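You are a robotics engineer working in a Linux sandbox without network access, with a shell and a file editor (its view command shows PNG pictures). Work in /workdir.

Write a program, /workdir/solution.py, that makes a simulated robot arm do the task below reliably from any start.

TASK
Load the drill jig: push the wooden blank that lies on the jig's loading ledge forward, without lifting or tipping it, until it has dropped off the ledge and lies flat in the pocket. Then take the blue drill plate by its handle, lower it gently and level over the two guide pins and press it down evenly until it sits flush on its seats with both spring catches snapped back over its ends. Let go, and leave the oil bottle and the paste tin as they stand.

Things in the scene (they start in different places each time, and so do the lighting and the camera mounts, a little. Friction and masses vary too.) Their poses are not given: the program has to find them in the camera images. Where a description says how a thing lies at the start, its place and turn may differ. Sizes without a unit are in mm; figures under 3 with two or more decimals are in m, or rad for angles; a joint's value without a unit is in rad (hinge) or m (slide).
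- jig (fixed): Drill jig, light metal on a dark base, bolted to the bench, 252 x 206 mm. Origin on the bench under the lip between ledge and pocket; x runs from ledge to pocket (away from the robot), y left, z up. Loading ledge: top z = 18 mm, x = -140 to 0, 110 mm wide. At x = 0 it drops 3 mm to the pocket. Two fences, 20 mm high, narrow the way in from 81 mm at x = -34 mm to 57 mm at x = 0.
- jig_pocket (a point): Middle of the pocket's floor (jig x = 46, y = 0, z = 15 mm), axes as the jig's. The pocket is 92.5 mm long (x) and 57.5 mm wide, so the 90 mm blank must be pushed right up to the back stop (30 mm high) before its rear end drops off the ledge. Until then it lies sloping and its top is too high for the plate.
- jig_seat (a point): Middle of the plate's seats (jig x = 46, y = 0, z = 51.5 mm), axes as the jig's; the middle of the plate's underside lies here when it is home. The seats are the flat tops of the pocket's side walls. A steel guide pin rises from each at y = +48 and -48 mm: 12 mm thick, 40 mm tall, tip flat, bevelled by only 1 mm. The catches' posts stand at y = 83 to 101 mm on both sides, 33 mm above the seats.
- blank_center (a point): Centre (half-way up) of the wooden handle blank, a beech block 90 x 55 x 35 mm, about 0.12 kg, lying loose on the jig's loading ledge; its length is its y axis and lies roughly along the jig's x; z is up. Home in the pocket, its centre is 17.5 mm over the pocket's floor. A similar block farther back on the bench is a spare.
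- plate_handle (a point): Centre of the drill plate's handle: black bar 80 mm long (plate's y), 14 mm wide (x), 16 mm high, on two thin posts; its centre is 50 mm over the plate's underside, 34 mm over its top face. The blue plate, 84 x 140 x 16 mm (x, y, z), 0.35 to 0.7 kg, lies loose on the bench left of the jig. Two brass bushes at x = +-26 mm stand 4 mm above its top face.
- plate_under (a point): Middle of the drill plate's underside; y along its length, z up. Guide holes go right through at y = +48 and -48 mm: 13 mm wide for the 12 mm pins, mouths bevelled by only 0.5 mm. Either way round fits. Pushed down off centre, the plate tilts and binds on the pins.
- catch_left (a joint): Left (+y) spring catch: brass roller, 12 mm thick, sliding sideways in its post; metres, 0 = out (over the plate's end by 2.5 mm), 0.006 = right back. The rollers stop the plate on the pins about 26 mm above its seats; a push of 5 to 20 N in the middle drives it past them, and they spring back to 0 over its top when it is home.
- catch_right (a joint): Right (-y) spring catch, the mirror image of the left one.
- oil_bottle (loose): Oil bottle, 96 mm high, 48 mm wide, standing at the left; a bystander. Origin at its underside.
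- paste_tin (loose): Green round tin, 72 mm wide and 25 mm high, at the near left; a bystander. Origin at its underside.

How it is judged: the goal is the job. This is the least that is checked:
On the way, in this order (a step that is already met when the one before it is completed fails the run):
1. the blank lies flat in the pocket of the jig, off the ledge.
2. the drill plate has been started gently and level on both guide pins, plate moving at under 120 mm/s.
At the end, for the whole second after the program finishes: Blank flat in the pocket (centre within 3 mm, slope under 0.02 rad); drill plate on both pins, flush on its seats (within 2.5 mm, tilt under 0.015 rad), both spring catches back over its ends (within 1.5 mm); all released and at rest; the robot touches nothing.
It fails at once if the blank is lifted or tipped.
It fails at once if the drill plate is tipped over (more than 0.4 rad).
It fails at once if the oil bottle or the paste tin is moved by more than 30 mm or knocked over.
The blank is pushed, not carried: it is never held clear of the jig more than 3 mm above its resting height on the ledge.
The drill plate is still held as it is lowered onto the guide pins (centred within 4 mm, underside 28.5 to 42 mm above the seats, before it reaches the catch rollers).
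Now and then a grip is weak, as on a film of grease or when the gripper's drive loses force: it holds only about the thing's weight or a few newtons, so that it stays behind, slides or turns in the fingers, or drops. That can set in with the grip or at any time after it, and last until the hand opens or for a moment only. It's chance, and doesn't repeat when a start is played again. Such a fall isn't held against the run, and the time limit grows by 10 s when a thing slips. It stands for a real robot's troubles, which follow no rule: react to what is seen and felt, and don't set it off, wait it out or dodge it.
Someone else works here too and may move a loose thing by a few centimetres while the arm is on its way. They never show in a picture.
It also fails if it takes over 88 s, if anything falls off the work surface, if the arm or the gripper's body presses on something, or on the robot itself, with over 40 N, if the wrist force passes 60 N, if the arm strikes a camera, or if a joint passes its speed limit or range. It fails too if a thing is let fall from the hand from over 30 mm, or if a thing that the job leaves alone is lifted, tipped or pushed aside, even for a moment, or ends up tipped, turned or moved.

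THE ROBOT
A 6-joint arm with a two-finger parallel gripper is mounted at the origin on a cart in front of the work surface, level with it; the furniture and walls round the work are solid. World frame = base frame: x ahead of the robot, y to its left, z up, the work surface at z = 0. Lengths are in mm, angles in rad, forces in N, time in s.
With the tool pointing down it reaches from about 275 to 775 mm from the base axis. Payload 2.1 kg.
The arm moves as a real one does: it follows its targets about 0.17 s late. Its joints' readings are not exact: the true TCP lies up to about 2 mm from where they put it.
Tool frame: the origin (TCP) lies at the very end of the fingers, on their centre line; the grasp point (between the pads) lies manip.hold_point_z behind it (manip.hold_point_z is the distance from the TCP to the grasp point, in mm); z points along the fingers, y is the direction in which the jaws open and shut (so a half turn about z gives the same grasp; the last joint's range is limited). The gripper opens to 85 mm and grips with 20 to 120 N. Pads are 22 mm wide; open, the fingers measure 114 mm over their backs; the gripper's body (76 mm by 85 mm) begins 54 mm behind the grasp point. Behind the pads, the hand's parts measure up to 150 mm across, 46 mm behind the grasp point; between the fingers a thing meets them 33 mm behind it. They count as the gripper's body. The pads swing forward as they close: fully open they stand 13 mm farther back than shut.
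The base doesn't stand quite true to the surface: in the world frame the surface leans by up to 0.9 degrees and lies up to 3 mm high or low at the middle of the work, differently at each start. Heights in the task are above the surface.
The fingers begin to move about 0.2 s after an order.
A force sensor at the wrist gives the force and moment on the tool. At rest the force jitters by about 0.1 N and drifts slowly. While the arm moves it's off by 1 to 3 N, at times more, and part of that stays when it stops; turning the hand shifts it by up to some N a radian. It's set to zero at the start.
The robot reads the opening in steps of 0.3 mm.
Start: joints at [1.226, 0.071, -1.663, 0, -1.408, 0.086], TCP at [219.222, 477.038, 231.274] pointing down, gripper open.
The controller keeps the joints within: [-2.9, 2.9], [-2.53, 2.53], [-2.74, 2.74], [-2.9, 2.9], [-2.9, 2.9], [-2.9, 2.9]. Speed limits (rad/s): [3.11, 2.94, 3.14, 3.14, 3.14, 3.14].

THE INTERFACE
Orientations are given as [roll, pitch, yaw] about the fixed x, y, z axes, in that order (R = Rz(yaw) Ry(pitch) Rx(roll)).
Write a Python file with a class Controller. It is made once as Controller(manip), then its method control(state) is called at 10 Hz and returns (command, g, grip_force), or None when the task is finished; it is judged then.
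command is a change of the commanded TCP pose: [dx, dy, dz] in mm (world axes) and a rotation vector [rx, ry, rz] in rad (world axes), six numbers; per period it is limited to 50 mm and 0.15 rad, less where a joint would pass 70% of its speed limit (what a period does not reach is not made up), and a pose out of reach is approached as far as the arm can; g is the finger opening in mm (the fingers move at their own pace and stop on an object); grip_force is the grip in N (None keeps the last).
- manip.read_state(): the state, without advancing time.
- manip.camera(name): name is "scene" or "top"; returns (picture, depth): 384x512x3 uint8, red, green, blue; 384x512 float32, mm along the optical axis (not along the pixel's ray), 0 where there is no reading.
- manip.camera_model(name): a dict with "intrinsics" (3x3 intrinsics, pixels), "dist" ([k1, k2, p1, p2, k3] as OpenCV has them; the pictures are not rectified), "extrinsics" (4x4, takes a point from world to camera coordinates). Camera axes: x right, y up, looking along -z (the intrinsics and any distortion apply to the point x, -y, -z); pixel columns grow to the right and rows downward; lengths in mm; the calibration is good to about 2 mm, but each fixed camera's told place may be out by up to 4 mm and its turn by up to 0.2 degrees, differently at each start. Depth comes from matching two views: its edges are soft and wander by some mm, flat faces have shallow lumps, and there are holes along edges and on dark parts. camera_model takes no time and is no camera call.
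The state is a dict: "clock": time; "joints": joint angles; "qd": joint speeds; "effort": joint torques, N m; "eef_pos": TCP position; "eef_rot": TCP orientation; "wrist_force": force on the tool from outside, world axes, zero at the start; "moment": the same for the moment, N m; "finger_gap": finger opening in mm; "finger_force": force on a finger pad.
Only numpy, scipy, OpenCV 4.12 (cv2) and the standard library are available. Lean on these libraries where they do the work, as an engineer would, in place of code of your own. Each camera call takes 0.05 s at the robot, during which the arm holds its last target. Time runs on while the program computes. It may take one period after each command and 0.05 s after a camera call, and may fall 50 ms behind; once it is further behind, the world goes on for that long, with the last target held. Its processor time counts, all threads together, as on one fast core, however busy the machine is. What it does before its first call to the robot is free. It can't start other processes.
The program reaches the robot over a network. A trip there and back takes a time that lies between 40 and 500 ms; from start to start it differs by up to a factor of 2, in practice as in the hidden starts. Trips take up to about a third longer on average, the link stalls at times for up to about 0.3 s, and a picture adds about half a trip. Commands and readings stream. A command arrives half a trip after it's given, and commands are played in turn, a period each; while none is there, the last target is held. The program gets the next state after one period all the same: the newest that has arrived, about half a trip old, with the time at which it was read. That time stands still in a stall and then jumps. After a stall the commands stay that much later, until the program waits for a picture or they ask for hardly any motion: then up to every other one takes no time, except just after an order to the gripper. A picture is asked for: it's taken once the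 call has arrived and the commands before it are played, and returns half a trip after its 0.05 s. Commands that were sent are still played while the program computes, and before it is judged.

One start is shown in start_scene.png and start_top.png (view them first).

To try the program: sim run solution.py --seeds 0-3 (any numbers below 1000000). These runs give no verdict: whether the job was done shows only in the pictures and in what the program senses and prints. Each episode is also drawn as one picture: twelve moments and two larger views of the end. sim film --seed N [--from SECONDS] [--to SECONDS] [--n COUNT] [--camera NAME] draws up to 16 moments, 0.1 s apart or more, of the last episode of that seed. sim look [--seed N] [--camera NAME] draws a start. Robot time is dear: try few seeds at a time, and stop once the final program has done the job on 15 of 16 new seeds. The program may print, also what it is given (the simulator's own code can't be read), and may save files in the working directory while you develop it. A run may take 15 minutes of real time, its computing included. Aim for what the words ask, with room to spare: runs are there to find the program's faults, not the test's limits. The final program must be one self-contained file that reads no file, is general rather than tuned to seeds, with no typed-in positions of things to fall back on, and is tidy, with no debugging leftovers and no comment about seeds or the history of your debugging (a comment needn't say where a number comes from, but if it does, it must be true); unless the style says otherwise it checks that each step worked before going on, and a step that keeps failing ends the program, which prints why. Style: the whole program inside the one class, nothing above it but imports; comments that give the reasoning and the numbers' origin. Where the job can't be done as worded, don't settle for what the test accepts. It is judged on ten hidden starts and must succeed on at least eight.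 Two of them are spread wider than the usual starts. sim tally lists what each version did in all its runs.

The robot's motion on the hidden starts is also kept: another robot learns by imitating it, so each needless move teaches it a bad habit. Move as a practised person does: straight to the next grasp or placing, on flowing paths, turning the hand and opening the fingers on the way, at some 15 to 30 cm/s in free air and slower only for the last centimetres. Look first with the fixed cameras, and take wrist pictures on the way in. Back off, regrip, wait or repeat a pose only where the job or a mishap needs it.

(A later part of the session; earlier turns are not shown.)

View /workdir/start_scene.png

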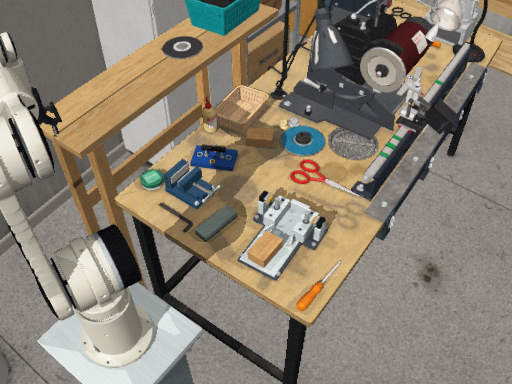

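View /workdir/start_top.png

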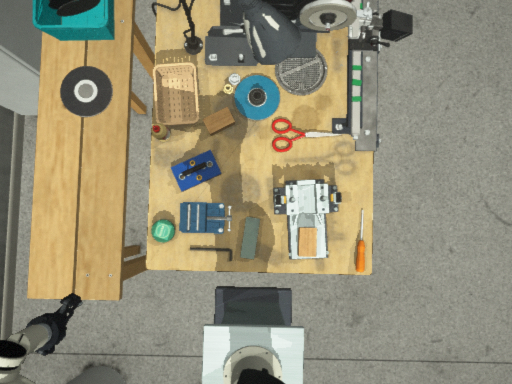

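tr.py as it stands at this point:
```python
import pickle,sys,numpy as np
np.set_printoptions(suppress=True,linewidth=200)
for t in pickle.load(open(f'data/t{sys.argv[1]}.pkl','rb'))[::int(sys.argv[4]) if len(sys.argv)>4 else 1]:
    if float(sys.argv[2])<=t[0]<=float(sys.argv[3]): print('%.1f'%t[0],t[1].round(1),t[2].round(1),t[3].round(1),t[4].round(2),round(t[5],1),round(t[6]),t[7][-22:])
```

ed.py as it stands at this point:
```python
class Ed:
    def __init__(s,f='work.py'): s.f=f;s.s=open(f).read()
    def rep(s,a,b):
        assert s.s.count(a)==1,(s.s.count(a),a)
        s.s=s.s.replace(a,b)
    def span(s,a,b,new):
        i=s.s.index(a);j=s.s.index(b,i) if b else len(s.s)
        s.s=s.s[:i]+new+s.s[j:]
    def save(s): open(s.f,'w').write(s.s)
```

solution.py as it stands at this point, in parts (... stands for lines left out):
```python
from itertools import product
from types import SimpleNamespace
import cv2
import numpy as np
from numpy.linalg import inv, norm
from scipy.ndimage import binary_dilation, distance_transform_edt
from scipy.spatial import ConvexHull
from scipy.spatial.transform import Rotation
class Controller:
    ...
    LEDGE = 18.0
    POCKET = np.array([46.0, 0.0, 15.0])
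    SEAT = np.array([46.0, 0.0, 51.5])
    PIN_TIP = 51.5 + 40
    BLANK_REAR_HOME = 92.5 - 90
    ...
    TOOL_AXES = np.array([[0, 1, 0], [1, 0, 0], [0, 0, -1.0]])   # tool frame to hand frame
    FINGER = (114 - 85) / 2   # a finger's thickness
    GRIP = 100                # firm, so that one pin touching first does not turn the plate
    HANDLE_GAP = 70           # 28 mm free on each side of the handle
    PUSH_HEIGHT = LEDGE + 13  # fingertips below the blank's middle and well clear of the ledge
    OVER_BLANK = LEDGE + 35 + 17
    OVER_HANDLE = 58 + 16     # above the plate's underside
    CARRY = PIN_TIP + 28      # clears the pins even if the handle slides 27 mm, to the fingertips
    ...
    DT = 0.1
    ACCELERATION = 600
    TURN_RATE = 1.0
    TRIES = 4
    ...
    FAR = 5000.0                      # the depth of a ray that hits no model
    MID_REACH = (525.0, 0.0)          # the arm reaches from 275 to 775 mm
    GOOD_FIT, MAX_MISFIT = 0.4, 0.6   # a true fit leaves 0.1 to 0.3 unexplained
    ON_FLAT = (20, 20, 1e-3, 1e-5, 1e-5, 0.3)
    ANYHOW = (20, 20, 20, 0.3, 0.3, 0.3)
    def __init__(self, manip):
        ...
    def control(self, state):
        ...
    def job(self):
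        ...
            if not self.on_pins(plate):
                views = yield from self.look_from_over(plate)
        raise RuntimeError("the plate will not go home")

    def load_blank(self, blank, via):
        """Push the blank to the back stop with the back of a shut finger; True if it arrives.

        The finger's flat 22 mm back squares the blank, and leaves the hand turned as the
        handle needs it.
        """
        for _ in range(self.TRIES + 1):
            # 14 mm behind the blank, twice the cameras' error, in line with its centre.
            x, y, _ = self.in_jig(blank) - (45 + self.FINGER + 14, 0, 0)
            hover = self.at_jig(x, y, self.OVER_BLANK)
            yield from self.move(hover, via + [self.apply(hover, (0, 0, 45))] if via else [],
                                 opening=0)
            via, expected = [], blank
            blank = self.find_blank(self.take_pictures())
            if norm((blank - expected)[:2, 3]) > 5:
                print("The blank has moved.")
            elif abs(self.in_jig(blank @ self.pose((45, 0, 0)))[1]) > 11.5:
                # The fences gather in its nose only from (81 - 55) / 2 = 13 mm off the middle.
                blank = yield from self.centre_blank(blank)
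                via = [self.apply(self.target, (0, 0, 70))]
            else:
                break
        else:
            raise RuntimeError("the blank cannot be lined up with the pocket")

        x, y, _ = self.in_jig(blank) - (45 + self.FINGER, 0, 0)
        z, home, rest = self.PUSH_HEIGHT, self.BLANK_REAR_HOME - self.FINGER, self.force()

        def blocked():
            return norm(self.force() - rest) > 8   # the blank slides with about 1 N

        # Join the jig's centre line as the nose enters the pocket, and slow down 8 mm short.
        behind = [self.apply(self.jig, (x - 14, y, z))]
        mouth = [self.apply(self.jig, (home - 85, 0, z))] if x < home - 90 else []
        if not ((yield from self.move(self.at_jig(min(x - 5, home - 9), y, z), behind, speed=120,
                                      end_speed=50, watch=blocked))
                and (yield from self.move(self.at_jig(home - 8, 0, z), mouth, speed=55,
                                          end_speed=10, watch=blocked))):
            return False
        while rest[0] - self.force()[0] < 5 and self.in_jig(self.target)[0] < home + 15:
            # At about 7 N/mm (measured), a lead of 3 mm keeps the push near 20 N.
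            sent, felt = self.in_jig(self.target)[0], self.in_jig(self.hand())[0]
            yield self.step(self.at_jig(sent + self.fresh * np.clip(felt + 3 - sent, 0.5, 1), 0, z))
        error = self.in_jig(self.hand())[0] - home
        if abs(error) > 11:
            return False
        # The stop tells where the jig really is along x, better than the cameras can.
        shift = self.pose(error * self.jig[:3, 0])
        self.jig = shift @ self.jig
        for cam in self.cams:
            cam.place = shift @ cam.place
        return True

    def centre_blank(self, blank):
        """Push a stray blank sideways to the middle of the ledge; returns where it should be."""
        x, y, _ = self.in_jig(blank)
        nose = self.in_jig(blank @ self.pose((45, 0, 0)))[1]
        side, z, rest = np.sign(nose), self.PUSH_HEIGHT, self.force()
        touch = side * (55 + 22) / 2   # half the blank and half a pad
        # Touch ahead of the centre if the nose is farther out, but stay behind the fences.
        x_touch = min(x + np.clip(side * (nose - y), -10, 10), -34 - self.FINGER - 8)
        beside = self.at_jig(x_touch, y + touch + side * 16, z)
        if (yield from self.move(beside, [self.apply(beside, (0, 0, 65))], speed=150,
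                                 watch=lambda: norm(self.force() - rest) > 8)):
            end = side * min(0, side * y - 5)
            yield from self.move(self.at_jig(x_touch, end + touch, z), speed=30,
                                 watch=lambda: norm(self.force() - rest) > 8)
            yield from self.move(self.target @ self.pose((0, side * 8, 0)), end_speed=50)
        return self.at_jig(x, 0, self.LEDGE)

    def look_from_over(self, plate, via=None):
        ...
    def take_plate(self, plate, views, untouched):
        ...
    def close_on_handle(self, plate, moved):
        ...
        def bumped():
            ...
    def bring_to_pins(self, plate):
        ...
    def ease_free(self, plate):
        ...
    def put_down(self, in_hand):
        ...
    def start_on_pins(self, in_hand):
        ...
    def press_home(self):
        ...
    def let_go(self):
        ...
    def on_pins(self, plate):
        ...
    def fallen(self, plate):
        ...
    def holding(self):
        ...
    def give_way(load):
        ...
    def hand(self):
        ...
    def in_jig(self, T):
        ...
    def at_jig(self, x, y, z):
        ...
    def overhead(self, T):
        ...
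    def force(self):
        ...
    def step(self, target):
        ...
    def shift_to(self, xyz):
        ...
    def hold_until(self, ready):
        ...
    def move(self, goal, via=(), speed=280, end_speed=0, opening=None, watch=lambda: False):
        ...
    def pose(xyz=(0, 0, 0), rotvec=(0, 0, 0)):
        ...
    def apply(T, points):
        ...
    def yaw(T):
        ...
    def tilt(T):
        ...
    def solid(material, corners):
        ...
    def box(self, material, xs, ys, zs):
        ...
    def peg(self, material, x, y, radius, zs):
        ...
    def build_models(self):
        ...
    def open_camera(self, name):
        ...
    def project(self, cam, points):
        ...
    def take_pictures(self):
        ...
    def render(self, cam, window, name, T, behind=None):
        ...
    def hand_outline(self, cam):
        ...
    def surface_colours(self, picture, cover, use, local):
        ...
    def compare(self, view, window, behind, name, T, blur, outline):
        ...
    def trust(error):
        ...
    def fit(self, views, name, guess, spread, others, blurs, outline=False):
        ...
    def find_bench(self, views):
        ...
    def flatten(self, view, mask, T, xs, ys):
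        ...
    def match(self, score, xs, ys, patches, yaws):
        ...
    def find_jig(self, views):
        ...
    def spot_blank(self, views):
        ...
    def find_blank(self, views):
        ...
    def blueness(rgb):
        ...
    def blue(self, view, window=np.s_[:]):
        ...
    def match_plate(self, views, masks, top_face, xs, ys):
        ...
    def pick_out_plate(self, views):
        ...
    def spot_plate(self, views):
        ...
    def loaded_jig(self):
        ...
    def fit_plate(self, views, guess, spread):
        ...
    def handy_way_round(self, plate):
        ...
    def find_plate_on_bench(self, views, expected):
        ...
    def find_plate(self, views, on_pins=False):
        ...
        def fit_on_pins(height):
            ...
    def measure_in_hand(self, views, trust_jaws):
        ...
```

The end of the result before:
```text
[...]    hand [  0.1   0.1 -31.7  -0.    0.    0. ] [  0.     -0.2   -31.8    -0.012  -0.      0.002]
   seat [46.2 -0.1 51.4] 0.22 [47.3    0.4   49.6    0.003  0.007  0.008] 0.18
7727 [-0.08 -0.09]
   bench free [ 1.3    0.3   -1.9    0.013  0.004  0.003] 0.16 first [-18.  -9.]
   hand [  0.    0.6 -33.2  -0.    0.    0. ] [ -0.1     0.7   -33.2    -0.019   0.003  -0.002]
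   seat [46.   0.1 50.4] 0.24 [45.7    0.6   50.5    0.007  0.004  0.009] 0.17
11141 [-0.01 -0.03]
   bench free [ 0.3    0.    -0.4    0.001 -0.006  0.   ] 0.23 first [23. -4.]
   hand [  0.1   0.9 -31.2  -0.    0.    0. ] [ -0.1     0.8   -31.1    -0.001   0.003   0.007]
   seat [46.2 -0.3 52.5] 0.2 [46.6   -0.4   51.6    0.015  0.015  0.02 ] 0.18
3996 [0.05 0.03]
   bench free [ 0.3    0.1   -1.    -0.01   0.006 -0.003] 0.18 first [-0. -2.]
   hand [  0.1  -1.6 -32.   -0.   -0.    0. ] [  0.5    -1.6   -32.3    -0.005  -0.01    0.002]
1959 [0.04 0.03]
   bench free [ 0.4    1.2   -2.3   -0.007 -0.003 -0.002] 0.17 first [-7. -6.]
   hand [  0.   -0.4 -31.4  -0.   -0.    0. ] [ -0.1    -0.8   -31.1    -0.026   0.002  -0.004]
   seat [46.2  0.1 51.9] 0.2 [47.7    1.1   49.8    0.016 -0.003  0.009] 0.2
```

```bash
cd /workdir; cat work.py devtail.txt > dev.py; sim run dev.py --seeds 103,107 | tee o.txt; ID=$(grep ' id ' o.txt | awk '{print $2}'|tail -1); python3 - <<E
import pickle,numpy as np
for t in pickle.load(open('data/t$ID.pkl','rb')):
    if np.linalg.norm(t[3])>9: print('%.1f'%t[0],t[1].round(1),t[2].round(1),t[3].round(1),round(t[5],1),t[7][-22:])
E
```

```text
seed 103: ran (25.09 s, 0.88 s of it while the program computed)
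  peaks (forces smoothed over 0.04 s; joint_speed as a share of its limit): {'wrist_N': 33.25, 'joint_speed': 0.32}; upsets: ['plate was moved 18 mm at 10.4 s']
  printed:
    id 5344
    0.3 jig [ 508.3 -180.5    0.1] 0.109 0.116
    0.3 jig [ 503.3 -196.1    0. ] 0.107 0.115
    4.4 blank [-83.4  -4.7  18. ] [-84.6  -4.4  18. ] 0.036
    8.9 stop 0.758 [-7.   0.9  3.9]
    11.7 blank after [46.7 -0.  15. ]
    11.7 bench plate 0.197
    11.7 plate [153.6 392.3  -0. ] [ -2.9 -15.1  -0. ] 0.021 0.0
    15.8 in hand [ -0.    1.  -32.6] -0.013 0.226
    18.4 on pins [46.  0. 85.] 0.0
    22.2 pressed [45.5 -0.4 79.6] 52.482 [-8.2  4.8 27.6]
    23.6 pinned plate 0.204
    23.6 plate after [46.2  0.1 51.4] 0.0
    Done: the blank is in the pocket and the plate is on its seats.
seed 107: ran (26.87 s, 1.27 s of it while the program computed)
  peaks (forces smoothed over 0.04 s; joint_speed as a share of its limit): {'wrist_N': 34.96, 'joint_speed': 0.31}
  printed:
    id 15871
    0.3 jig [ 530.5 -203.9    1.3] 0.071 0.142
    0.3 jig [ 530.1 -204.2    1.3] 0.069 0.117
    4.6 blank [-86.   -4.9  18. ] [-86.4  -4.6  18. ] 0.124
    The blank is not home: pushing again.
    8.1 blank [-12.5  -0.   18. ] [-1.4 -0.4 18. ] 0.053
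    The blank has moved.
    8.7 blank [-1.4 -0.4 18. ] [-1.4 -0.4 18. ] 0.053
    11.5 stop -0.604 [-9.2  1.4  6.2]
    14.0 blank after [46.9  0.3 15. ]
    14.0 bench plate 0.153
    14.0 plate [145.4 310.5   0. ] [ 2.2 -2.2 -0. ] 0.029 0.0
    17.9 in hand [ -0.   -0.1 -32.3] -0.013 0.198
    20.4 on pins [46.   0.  85.2] 0.0
    24.0 pressed [45.5  0.9 80.4] 53.297 [-9.5  6.7 29.2]
    25.4 pinned plate 0.206
    25.4 plate after [46.3  0.  52.2] 0.0
    Done: the blank is in the pocket and the plate is on its seats.
seed 103 drawn, picture: /workdir/pics/film_38_103.png
seed 107 drawn, picture: /workdir/pics/film_38_107.png
2 run
11.5 [-15.6   0.2  31.2] [-12.    0.5  31.3] [-8.4  1.7  6.5] -0.0 look_from_over/move
11.6 [-20.3   0.4  42.1] [-11.9   0.6  31.3] [-12.4   2.2  10.1] -0.0 look_from_over/move
11.7 [-21.8   0.5  60.6] [-11.9   0.6  31.3] [-11.7   1.3  11. ] -0.0 look_from_over/move
15.4 [145.4 310.5  37.3] [145.9 310.7  32.4] [-0.8  0.1 11.5] 12.1 bring_to_pins/move
15.5 [145.4 310.5  49.3] [145.9 310.7  32.4] [-1.6  2.3 10. ] 12.1 bring_to_pins/move
23.8 [45.7  0.7 80.4] [46.   0.7 84.6] [-4.1  3.6 13.5] 12.1 press_home/press_home
23.9 [45.5  0.9 80.4] [46.1  0.7 84.6] [-7.4  5.9 22.1] 12.1 press_home/press_home
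24.0 [46.1  0.7 84.6] [46.1  0.7 84.6] [-9.5  6.7 26.2] 12.1 let_go
24.1 [46.1  0.7 84.6] [46.1  0.7 84.6] [-10.6   7.4  31.4] 12.1 let_go/hold_until
24.2 [46.1  0.7 84.6] [46.1  0.7 84.6] [-10.7   6.9  31.1] 12.1 let_go/hold_until
```

```bash
cd /workdir; python3 tr.py 15871 5 7.8|cut -c1-85; python3 - <<E
import pickle,numpy as np,glob
for f in glob.glob('data/t*.pkl'):
    T=[t for t in pickle.load(open(f,'rb')) if 'load_blank' in t[7] and -130<t[2][0]<-25 and t[2][2]<35]
    t=max(T,key=lambda t:np.linalg.norm(t[4]));print(f,t[2].round(),t[3].round(1),t[4].round(2))
E
sim film --seed 107 --from 5.4 --to 8.2 --n 8 --camera scene
```

```text
5.0 [-150.9   -4.6   31. ] [-158.8   -4.8   57.3] [1.1 0.4 0.4] [-0.02 -0.    0.05] 0
5.1 [-145.4   -4.1   31. ] [-159.1   -4.5   45.7] [0.7 1.1 0.3] [-0.02  0.03  0.05] 0
5.2 [-139.9   -3.7   31. ] [-157.3   -4.2   35.6] [0.5 1.  0.1] [-0.03  0.01  0.04] 0
5.3 [-134.5   -3.2   31. ] [-153.7   -3.9   31.3] [-0.5  0.2 -1. ] [-0.    0.01  0.04
5.4 [-129.    -2.7   31. ] [-148.    -4.    31.4] [ 1.3  1.  -0.6] [-0.01  0.02  0.04
5.5 [-123.5   -2.3   31. ] [-142.2   -3.8   31.8] [ 0.6 -0.5  0.1] [-0.01  0.04  0.04
5.6 [-118.    -1.8   31. ] [-136.6   -3.4   31.7] [-0.2  0.3  0. ] [0.   0.07 0.04] -
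5.7 [-112.5   -1.5   31. ] [-131.    -2.9   31.6] [ 0.7 -0.2  0.5] [-0.01  0.06  0.06
5.8 [-107.    -1.1   31. ] [-125.7   -2.4   31.5] [ 0.2 -0.3 -0.2] [-0.    0.05  0.05
5.9 [-101.6   -0.9   31. ] [-120.3   -1.9   31.5] [ 1.7  0.8 -0.4] [-0.    0.12  0.05
6.0 [-96.1  -0.7  31. ] [-114.9   -1.5   31.4] [1.2 0.7 0.7] [-0.02  0.06  0.05] -0.0
6.1 [-90.6  -0.5  31. ] [-109.4   -1.2   31.4] [ 0.1  0.8 -0.2] [-0.    0.05  0.04] -
6.2 [-85.1  -0.3  31. ] [-104.    -0.9   31.4] [ 0.5 -0.1 -0.4] [-0.    0.06  0.02] -
6.3 [-79.6  -0.2  31. ] [-98.5  -0.6  31.4] [-0.5  0.2  0.2] [-0.    0.04  0.02] -0.0
6.4 [-74.1  -0.1  31. ] [-93.   -0.4  31.4] [0.1 0.6 0.3] [-0.    0.05  0.03] -0.0 0 
6.5 [-68.6  -0.   31. ] [-87.5  -0.2  31.4] [ 0.4  0.8 -0.5] [0.   0.06 0.03] -0.0 0 
6.6 [-63.1  -0.   31. ] [-82.   -0.1  31.4] [1.3 0.7 0.1] [-0.01  0.04  0.06] -0.0 0 
6.7 [-57.6   0.   31. ] [-76.7   0.1  31.4] [-1.4  2.2  0.2] [0.24 0.4  0.07] -0.0 1 
6.8 [-69.1   0.3  31.1] [-72.    0.6  31.2] [-5.6  5.4  3.8] [0.68 1.01 0.12] -0.0 3 
6.9 [-79.2   0.5  43.5] [-65.5   0.2  31.4] [0.6 0.  0. ] [0.08 0.12 0.06] -0.0 0 loa
7.0 [-81.9   0.6  66.9] [-61.1   0.1  31.2] [1.4 0.3 0.5] [ 0.   -0.06  0.05] -0.0 0 
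7.1 [-82.1   0.6  94.9] [-66.    0.9  31.2] [ 1.9  1.9 -0.1] [-0.01 -0.02  0.06] 0.0 
7.2 [-84.1   0.3 120.4] [-75.4   1.5  39.4] [ 0.4  1.6 -0.9] [-0.    0.04  0.04] 0.0 
7.3 [-86.    0.   98.8] [-80.1   1.   58.3] [-0.8  0.6 -0.4] [-0.02  0.03  0.05] 0.0 
7.4 [-86.   -0.   82.9] [-81.9   0.9  82.7] [ 0.8 -0.6 -1.2] [0.01 0.03 0.06] 0.0 0 l
7.5 [-86.   -0.   73.1] [-81.8   0.  105.5] [ 1.4 -0.5  4.4] [0.01 0.03 0.03] 0.0 0 l
7.6 [-86.  -0.  70.] [-82.4  -0.7 105.7] [1.2 0.5 1.3] [-0.01  0.01  0.03] 0.0 0 load
7.7 [-80.   -0.2  70. ] [-86.1   0.2  70.4] [0.6 0.4 0.2] [-0.02  0.01  0.06] 0.0 0 l
data/t20579.pkl [-112.    1.   31.] [-1.5  0.2  0.3] [ 0.    0.13 -0.02]
data/t18126.pkl [-66.  -0.  31.] [-1.3 -1.7 -0.2] [-0.08  0.13 -0.02]
data/t15871.pkl [-72.   1.  31.] [-5.6  5.4  3.8] [0.68 1.01 0.12]
data/t11141.pkl [-72.   0.  31.] [-3.1  2.5  0.2] [0.41 0.48 0.05]
data/t1959.pkl [-58.   0.  31.] [ 0.5 -0.6  0.5] [-0.03  0.06  0.  ]
data/t4601.pkl [-56.   0.  31.] [-0.3 -0.1  0.3] [-0.01  0.11 -0.  ]
data/t3996.pkl [-70.   0.  31.] [-1.9  0.5  0.7] [0.19 0.18 0.01]
data/t5344.pkl [-53.  -0.  31.] [-0.6  0.4 -0.2] [0.03 0.14 0.01]
data/t9178.pkl [-63.  -0.  31.] [-2.4 -2.8  1.1] [-0.5   0.5  -0.03]
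data/t9845.pkl [-55.  -0.  31.] [-1.3 -1.2  1.4] [-0.21  0.28 -0.03]
data/t13537.pkl [-105.    1.   31.] [-0.7  0.4  0. ] [ 0.01  0.1  -0.01]
data/t7727.pkl [-130.   -1.   32.] [-0.4 -0.3 -0.4] [-0.01  0.06  0.  ]
data/t9826.pkl [-64.   0.  31.] [-1.1 -1.6 -0.2] [-0.15  0.17 -0.02]
picture: /workdir/pics/part_0_107.png
```

```bash
cd /workdir; python3 - <<'E'
from ed import *
e=Ed()
e.rep("""            # 14 mm behind the blank, twice the cameras' error, in line with its centre.
            x, y, _ = self.in_jig(blank) - (45 + self.FINGER + 14, 0, 0)
            hover = self.at_jig(x, y, self.OVER_BLANK)""","""            x, y = self.push_point(blank)
            hover = self.at_jig(x - 14, y, self.OVER_BLANK)   # twice the cameras' error behind""")
e.rep("        x, y, _ = self.in_jig(blank) - (45 + self.FINGER, 0, 0)\n","        x, y = self.push_point(blank)\n")
e.span("        # Join the jig's centre line","        while rest[0]",'''        # The tail sticks to the finger, and a blank that enters askew wedges in the pocket's
        # mouth. So swing the tail in behind the nose over the first 35 mm, then bring it to
        # the centre line as the fences centre the nose. Slow down 8 mm short of the stop.
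        tail, nose = (self.in_jig(blank @ self.pose((end, 0, 0)))[1] for end in (-45, 45))
        lane = np.clip(y - tail, -6, 6)
        steer = [self.apply(self.jig, (at, side, z))
                 for at, side in ((min(x + 35, home - 88), y + 0.9 * (nose - tail)),
                                  (home - 78, lane)) if at > x]
        behind = [self.apply(self.jig, (x - 14, y, z))]
        if not ((yield from self.move(self.at_jig(min(x - 5, home - 9), y, z), behind, speed=120,
                                      end_speed=50, watch=blocked))
                and (yield from self.move(self.at_jig(home - 8, lane, z), steer, speed=55,
                                          end_speed=10, watch=blocked))):
            return False
''')
e.rep("            yield self.step(self.at_jig(sent + self.fresh * np.clip(felt + 3 - sent, 0.5, 1), 0, z))","            yield self.shift_to((sent + self.fresh * np.clip(felt + 3 - sent, 0.5, 1), lane, z))")
e.rep("    def centre_blank",'''    def push_point(self, blank):
        """The hand's x and y in the jig's frame when the finger meets the blank's tail."""
        centre, tail = self.in_jig(blank), self.in_jig(blank @ self.pose((-45, 0, 0)))
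        return tail[0] - self.FINGER, (centre[1] + tail[1]) / 2

    def centre_blank''')
e.rep("> 8   # the blank slides","> 10   # the blank slides")
e.rep("back squares the blank","back steadies the blank")
e.save()
E
cat work.py devtail.txt | sed "s/        r=super().control(st)/        r=super().control(st) if st['clock']<8 else None/" > dev.py; rm data/t*.pkl; sim run dev.py --seeds 107,9,5,4,10 | grep -E "seed .*: |peaks|blank|id "; python3 - <<E
import pickle,numpy as np,glob
for f in glob.glob('data/t*.pkl'):
    T=[t for t in pickle.load(open(f,'rb')) if 'load_blank' in t[7] and -130<t[2][0]<-20 and t[2][2]<35]
    t=max(T,key=lambda t:np.linalg.norm(t[4]));print(f,t[2].round(),t[3].round(1),t[4].round(2))
E
```

```text
seed 107: ran (9.4 s, 0.46 s of it while the program computed)
  peaks (forces smoothed over 0.04 s; joint_speed as a share of its limit): {'wrist_N': 1.46, 'joint_speed': 0.31}
    id 15871
    4.5 blank [-86.   -4.9  18. ] [-86.4  -4.6  18. ] 0.124
seed 9: ran (9.46 s, 0.63 s of it while the program computed)
  peaks (forces smoothed over 0.04 s; joint_speed as a share of its limit): {'wrist_N': 1.15, 'joint_speed': 0.3}
    id 11141
    4.5 blank [-84.9   5.5  18. ] [-85.    5.8  18. ] 0.099
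seed 5: ran (9.42 s, 0.54 s of it while the program computed)
  peaks (forces smoothed over 0.04 s; joint_speed as a share of its limit): {'wrist_N': 1.16, 'joint_speed': 0.28}
    id 9178
    4.2 blank [-88.9  -0.9  18. ] [-89.8  -0.5  18. ] -0.11
seed 4: ran (9.46 s, 0.42 s of it while the program computed)
  peaks (forces smoothed over 0.04 s; joint_speed as a share of its limit): {'wrist_N': 1.15, 'joint_speed': 0.26}
    id 9845
    4.3 blank [-85.9  -1.4  18. ] [-86.5  -1.2  18. ] -0.073
seed 10: ran (9.52 s, 0.58 s of it while the program computed)
  peaks (forces smoothed over 0.04 s; joint_speed as a share of its limit): {'wrist_N': 1.15, 'joint_speed': 0.29}
    id 3996
    4.2 blank [-86.   -3.7  18. ] [-86.4  -3.7  18. ] 0.089
seed 4 drawn, picture: /workdir/pics/film_43_4.png
seed 5 drawn, picture: /workdir/pics/film_43_5.png
seed 9 drawn, picture: /workdir/pics/film_43_9.png
seed 10 drawn, picture: /workdir/pics/film_43_10.png
seed 107 drawn, picture: /workdir/pics/film_43_107.png
data/t15871.pkl [-55.   3.  31.] [0.2 1.9 1.2] [-0.02  0.1   0.04]
data/t11141.pkl [-105.    8.   31.] [-0.4 -0.1  0.5] [ 0.    0.09 -0.01]
data/t3996.pkl [-108.    1.   31.] [-1.2 -0.6 -0. ] [ 0.01  0.1  -0.02]
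data/t9178.pkl [-58.  -2.  31.] [-1.  -1.1  1.3] [-0.05  0.1   0.02]
data/t9845.pkl [-121.   -4.   31.] [-0.5  1.   0.5] [ 0.02  0.09 -0.  ]
```

```bash
cd /workdir; grep -v 'self\.log(' work.py > solution.py; awk 'length>100' solution.py; sim run solution.py --seeds 200-207 | grep -v -e printed -e drawn
```

```text
seed 200: ran (24.59 s, 0.88 s of it while the program computed)
  peaks (forces smoothed over 0.04 s; joint_speed as a share of its limit): {'wrist_N': 35.13, 'joint_speed': 0.43}
    Done: the blank is in the pocket and the plate is on its seats.
seed 201: ran (25.02 s, 0.82 s of it while the program computed)
  peaks (forces smoothed over 0.04 s; joint_speed as a share of its limit): {'wrist_N': 29.09, 'joint_speed': 0.28}
    Done: the blank is in the pocket and the plate is on its seats.
seed 202: ran (23.4 s, 1.03 s of it while the program computed)
  peaks (forces smoothed over 0.04 s; joint_speed as a share of its limit): {'wrist_N': 33.07, 'joint_speed': 0.33}
    Done: the blank is in the pocket and the plate is on its seats.
seed 203: ran (23.56 s, 1.26 s of it while the program computed)
  peaks (forces smoothed over 0.04 s; joint_speed as a share of its limit): {'wrist_N': 31.08, 'joint_speed': 0.28}; upsets: ['plate was moved 23 mm at 10.1 s']
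    Done: the blank is in the pocket and the plate is on its seats.
seed 204: ran (25.08 s, 1.07 s of it while the program computed)
  peaks (forces smoothed over 0.04 s; joint_speed as a share of its limit): {'wrist_N': 34.2, 'joint_speed': 0.29}
    Done: the blank is in the pocket and the plate is on its seats.
seed 205: ran (25.12 s, 1.14 s of it while the program computed)
  peaks (forces smoothed over 0.04 s; joint_speed as a share of its limit): {'wrist_N': 33.25, 'joint_speed': 0.41}; upsets: ['plate was moved 21 mm at 10.7 s']
    Done: the blank is in the pocket and the plate is on its seats.
seed 206: ran (23.97 s, 1.21 s of it while the program computed)
  peaks (forces smoothed over 0.04 s; joint_speed as a share of its limit): {'wrist_N': 34.91, 'joint_speed': 0.38}; upsets: ['plate was moved 22 mm at 10.4 s']
    Done: the blank is in the pocket and the plate is on its seats.
seed 207: ran (24.07 s, 1.35 s of it while the program computed)
  peaks (forces smoothed over 0.04 s; joint_speed as a share of its limit): {'wrist_N': 28.81, 'joint_speed': 0.29}; upsets: ['plate was moved 16 mm at 10.1 s']
    Done: the blank is in the pocket and the plate is on its seats.
8 run
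```

```bash
cd /workdir; sim run solution.py --seeds 208-215 | grep -v -e printed -e drawn; python3 - <<'E'
import cv2,glob,numpy as np
o=[]
for s in range(200,216):
    im=cv2.imread(glob.glob(f'pics/film_*_{s}.png')[0])[675:,600:]
    o.append(cv2.resize(im[165:300,285:435],None,fx=3,fy=3,interpolation=cv2.INTER_CUBIC))
cv2.imwrite('b.png',np.vstack([np.hstack(o[i:i+4]) for i in range(0,16,4)]))
E
sim tally | tail -25
```

View /workdir/b.png

```text
seed 208: ran (24.33 s, 1.05 s of it while the program computed)
  peaks (forces smoothed over 0.04 s; joint_speed as a share of its limit): {'wrist_N': 32.03, 'joint_speed': 0.31}
    Done: the blank is in the pocket and the plate is on its seats.
seed 209: ran (23.75 s, 1.21 s of it while the program computed)
  peaks (forces smoothed over 0.04 s; joint_speed as a share of its limit): {'wrist_N': 31.38, 'joint_speed': 0.43}
    Done: the blank is in the pocket and the plate is on its seats.
seed 210: ran (24.17 s, 1.16 s of it while the program computed)
  peaks (forces smoothed over 0.04 s; joint_speed as a share of its limit): {'wrist_N': 28.58, 'joint_speed': 0.3}; upsets: ['plate was moved 23 mm at 10.5 s']
    Done: the blank is in the pocket and the plate is on its seats.
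seed 211: ran (25.32 s, 1.28 s of it while the program computed)
  peaks (forces smoothed over 0.04 s; joint_speed as a share of its limit): {'wrist_N': 31.5, 'joint_speed': 0.31}; upsets: ['plate was moved 22 mm at 11.1 s']
    Done: the blank is in the pocket and the plate is on its seats.
seed 212: ran (23.77 s, 1.3 s of it while the program computed)
  peaks (forces smoothed over 0.04 s; joint_speed as a share of its limit): {'wrist_N': 35.69, 'joint_speed': 0.31}
    Done: the blank is in the pocket and the plate is on its seats.
seed 213: ran (30.33 s, 1.21 s of it while the program computed)
  peaks (forces smoothed over 0.04 s; joint_speed as a share of its limit): {'wrist_N': 28.94, 'joint_speed': 0.3}
    Done: the blank is in the pocket and the plate is on its seats.
seed 214: ran (24.12 s, 1.12 s of it while the program computed)
  peaks (forces smoothed over 0.04 s; joint_speed as a share of its limit): {'wrist_N': 29.67, 'joint_speed': 0.31}; upsets: ['plate was moved 24 mm at 10.4 s']
    Done: the blank is in the pocket and the plate is on its seats.
seed 215: ran (24.43 s, 0.99 s of it while the program computed)
  peaks (forces smoothed over 0.04 s; joint_speed as a share of its limit): {'wrist_N': 36.7, 'joint_speed': 0.32}; upsets: ['plate was moved 25 mm at 9.8 s']
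    Done: the blank is in the pocket and the plate is on its seats.
8 run
versions 1-1: 6 runs
version 2, probe.py: 1 runs, on seeds 0; peak wrist force 61 N, highest fall 0 mm, largest shift of a thing to be left alone 0 mm
version 3, probe.py: 1 runs, on seeds 0; peak wrist force 50 N, highest fall 0 mm, largest shift of a thing to be left alone 0 mm
version 4, dev.py: 2 runs, on seeds 1-2; peak wrist force 31 N, highest fall 0 mm, largest shift of a thing to be left alone 0 mm
version 5, dev.py: 6 runs, on seeds 2-7; peak wrist force 63 N, highest fall 0 mm, largest shift of a thing to be left alone 0 mm
version 6, dev.py: 6 runs, on seeds 3-4,8-11; peak wrist force 40 N, highest fall 0 mm, largest shift of a thing to be left alone 0 mm
version 7, dev.py: 3 runs, on seeds 5,8,10; peak wrist force 36 N, highest fall 10 mm, largest shift of a thing to be left alone 0 mm
version 8, dev.py: 2 runs, on seeds 2,8; peak wrist force 41 N, highest fall 3 mm, largest shift of a thing to be left alone 0 mm
version 9, solution.py: 8 runs, on seeds 100-107; peak wrist force 42 N, highest fall 0 mm, largest shift of a thing to be left alone 0 mm
version 10, dev.py: 1 runs, on seeds 103; peak wrist force 16 N, highest fall 0 mm, largest shift of a thing to be left alone 0 mm
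version 11, dev.py: 2 runs, on seeds 103,107; peak wrist force 35 N, highest fall 0 mm, largest shift of a thing to be left alone 0 mm
version 12, dev.py: 5 runs, on seeds 4-5,9-10,107; peak wrist force 2 N, highest fall 0 mm, largest shift of a thing to be left alone 0 mm
version 13, solution.py as it stands: 16 runs, on seeds 200-215; peak wrist force 37 N, highest fall 0 mm, largest shift of a thing to be left alone 0 mm
```

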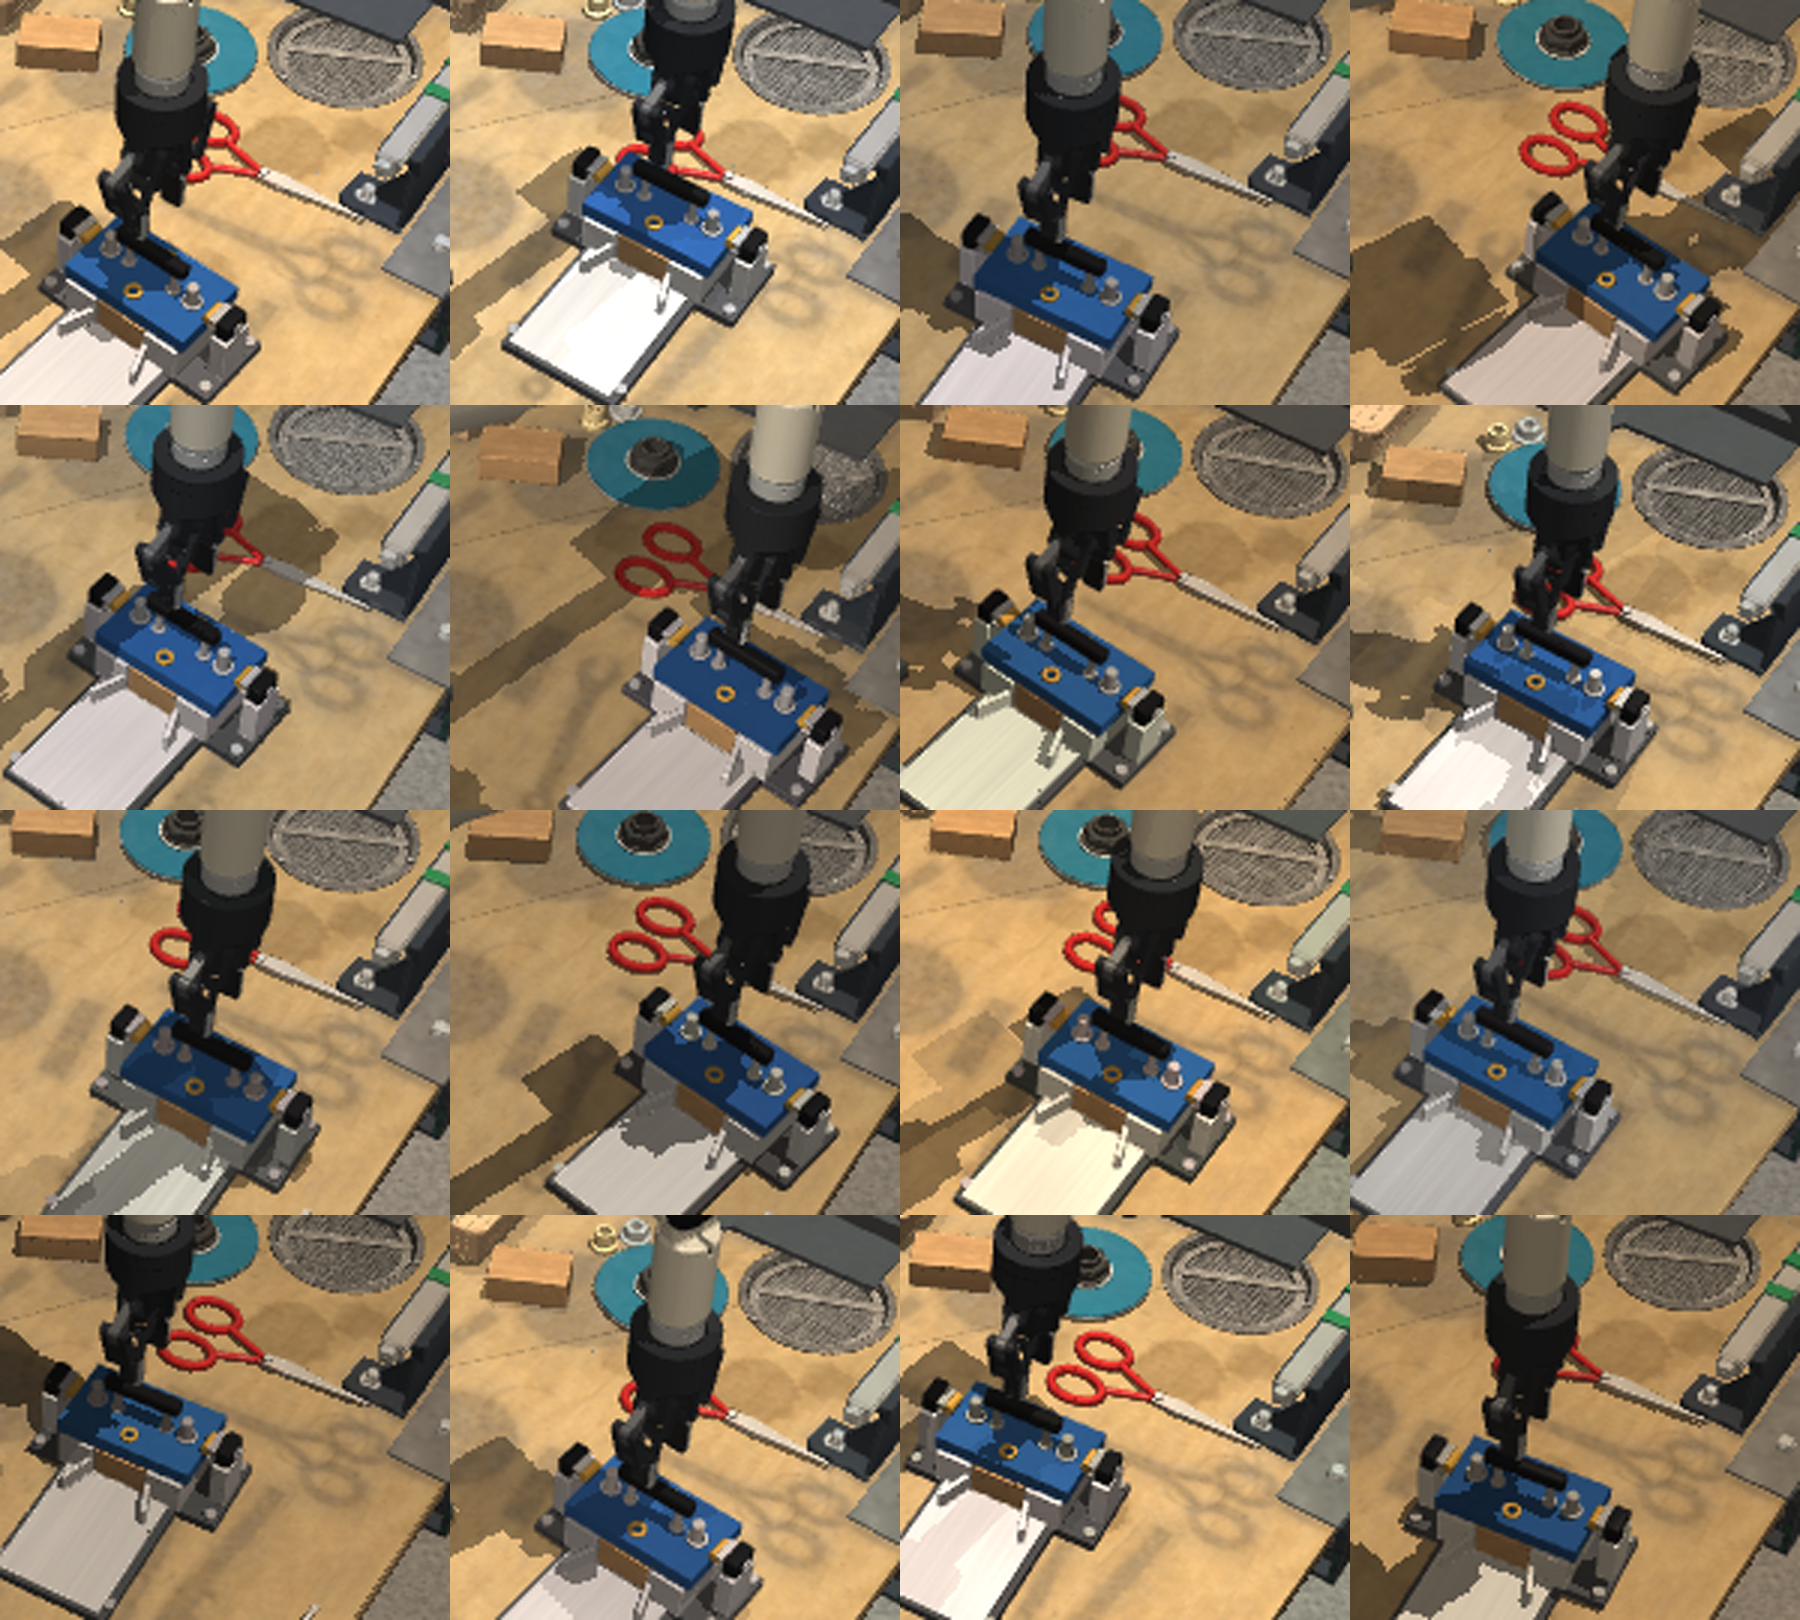

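```bash
cd /workdir; F=$(sim film --seed 213 --from 13 --to 29.5 --n 16 --camera scene | awk '{print $2}'); python3 - <<E
import cv2,numpy as np
im=cv2.imread('$F');h,w=im.shape[0]//4,im.shape[1]//4
o=[cv2.resize(im[r*h+int(.28*h):r*h+int(.68*h),c*w+int(.38*w):c*w+int(.7*w)],(400,375),interpolation=cv2.INTER_CUBIC) for r in range(4) for c in range(4)]
cv2.imwrite('b.png',np.vstack([np.hstack(o[i:i+4]) for i in range(0,16,4)]))
E
grep -n -i -E "seed|log\(|pickle|open\(" solution.py
```

View /workdir/b.png

```text
901:        seeds = P[::15]
902:        middle = seeds[(norm(seeds[:, None] - P, axis=2) < 70).sum(1).argmax()]
```

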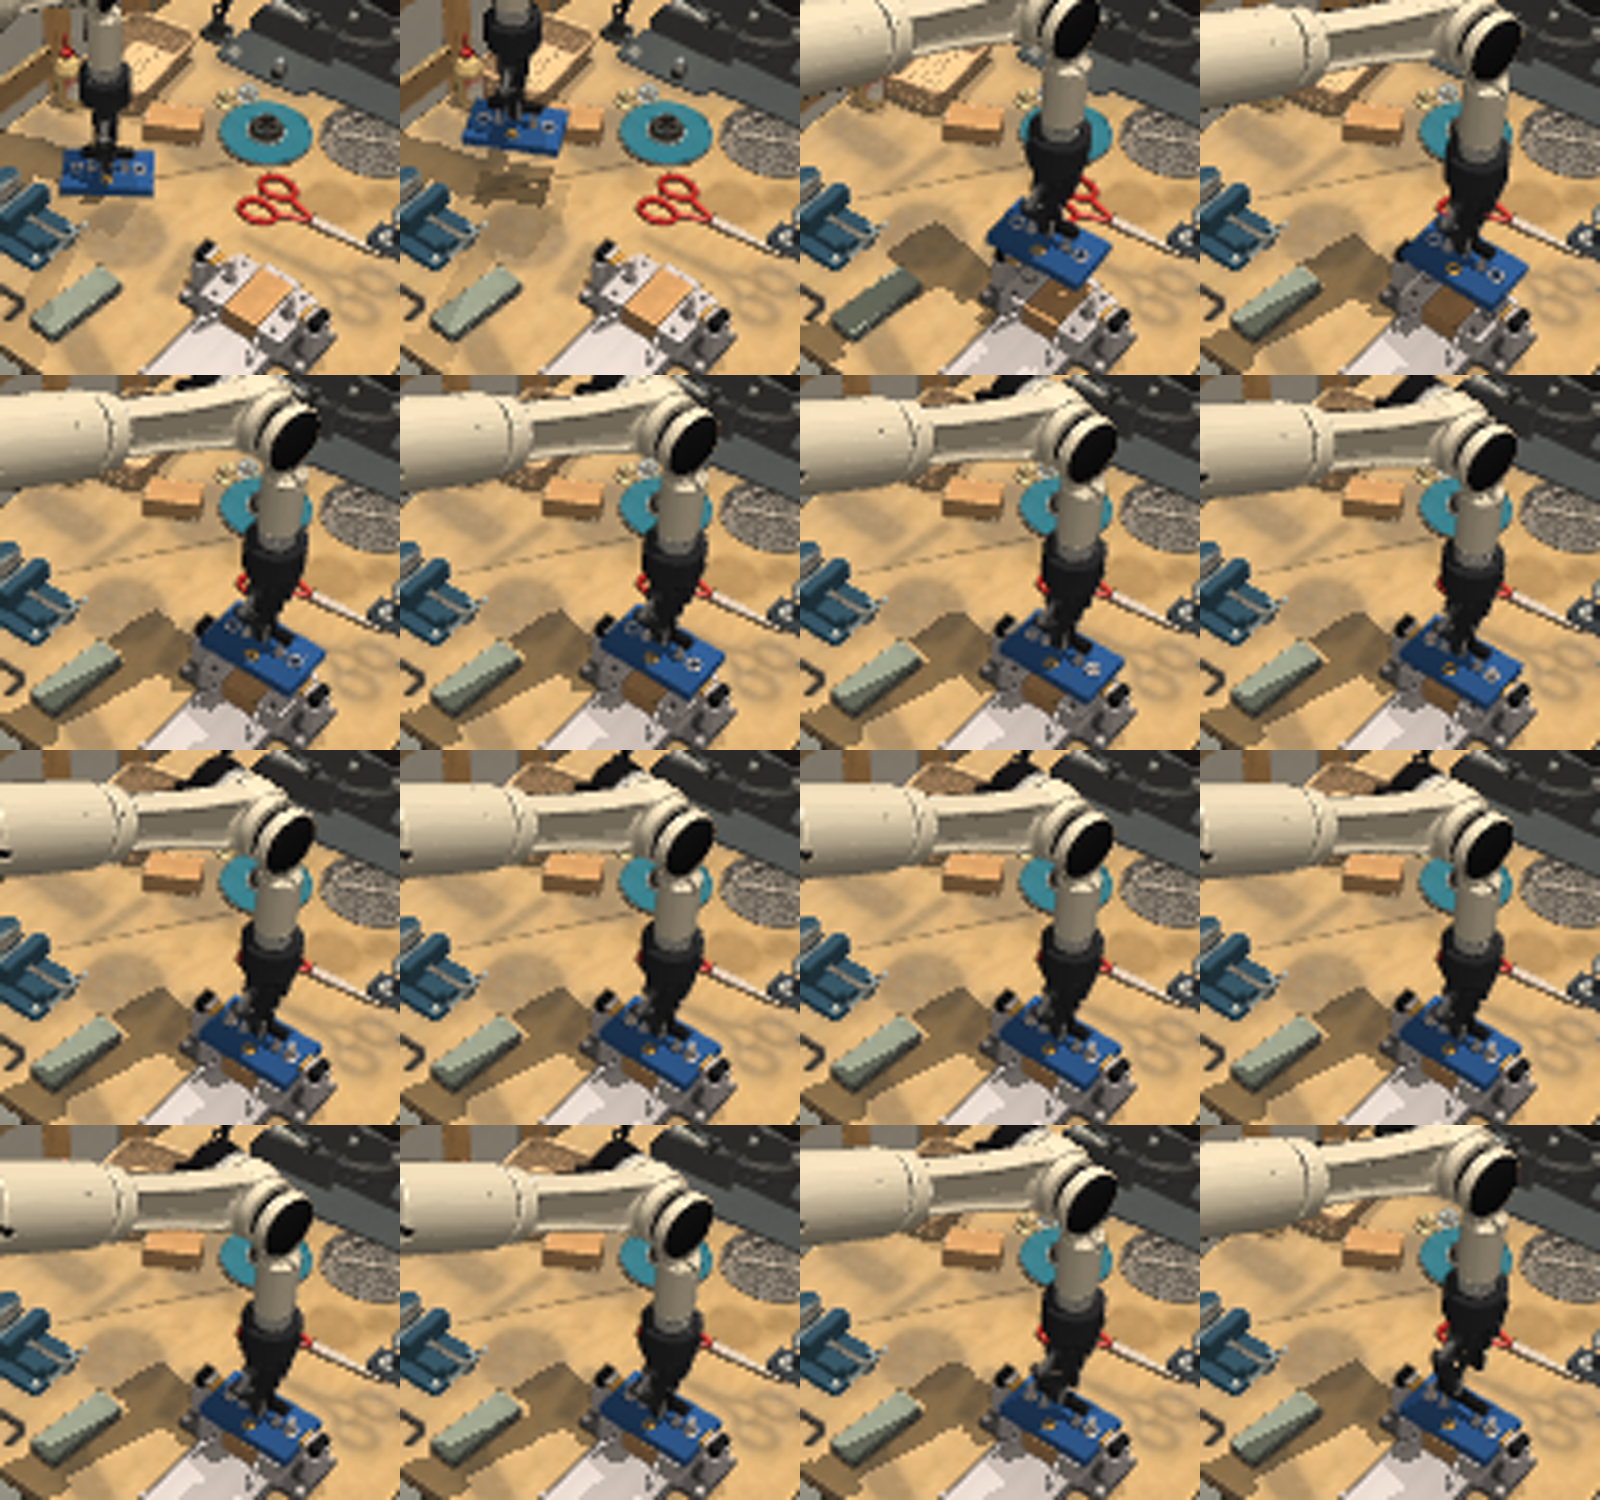

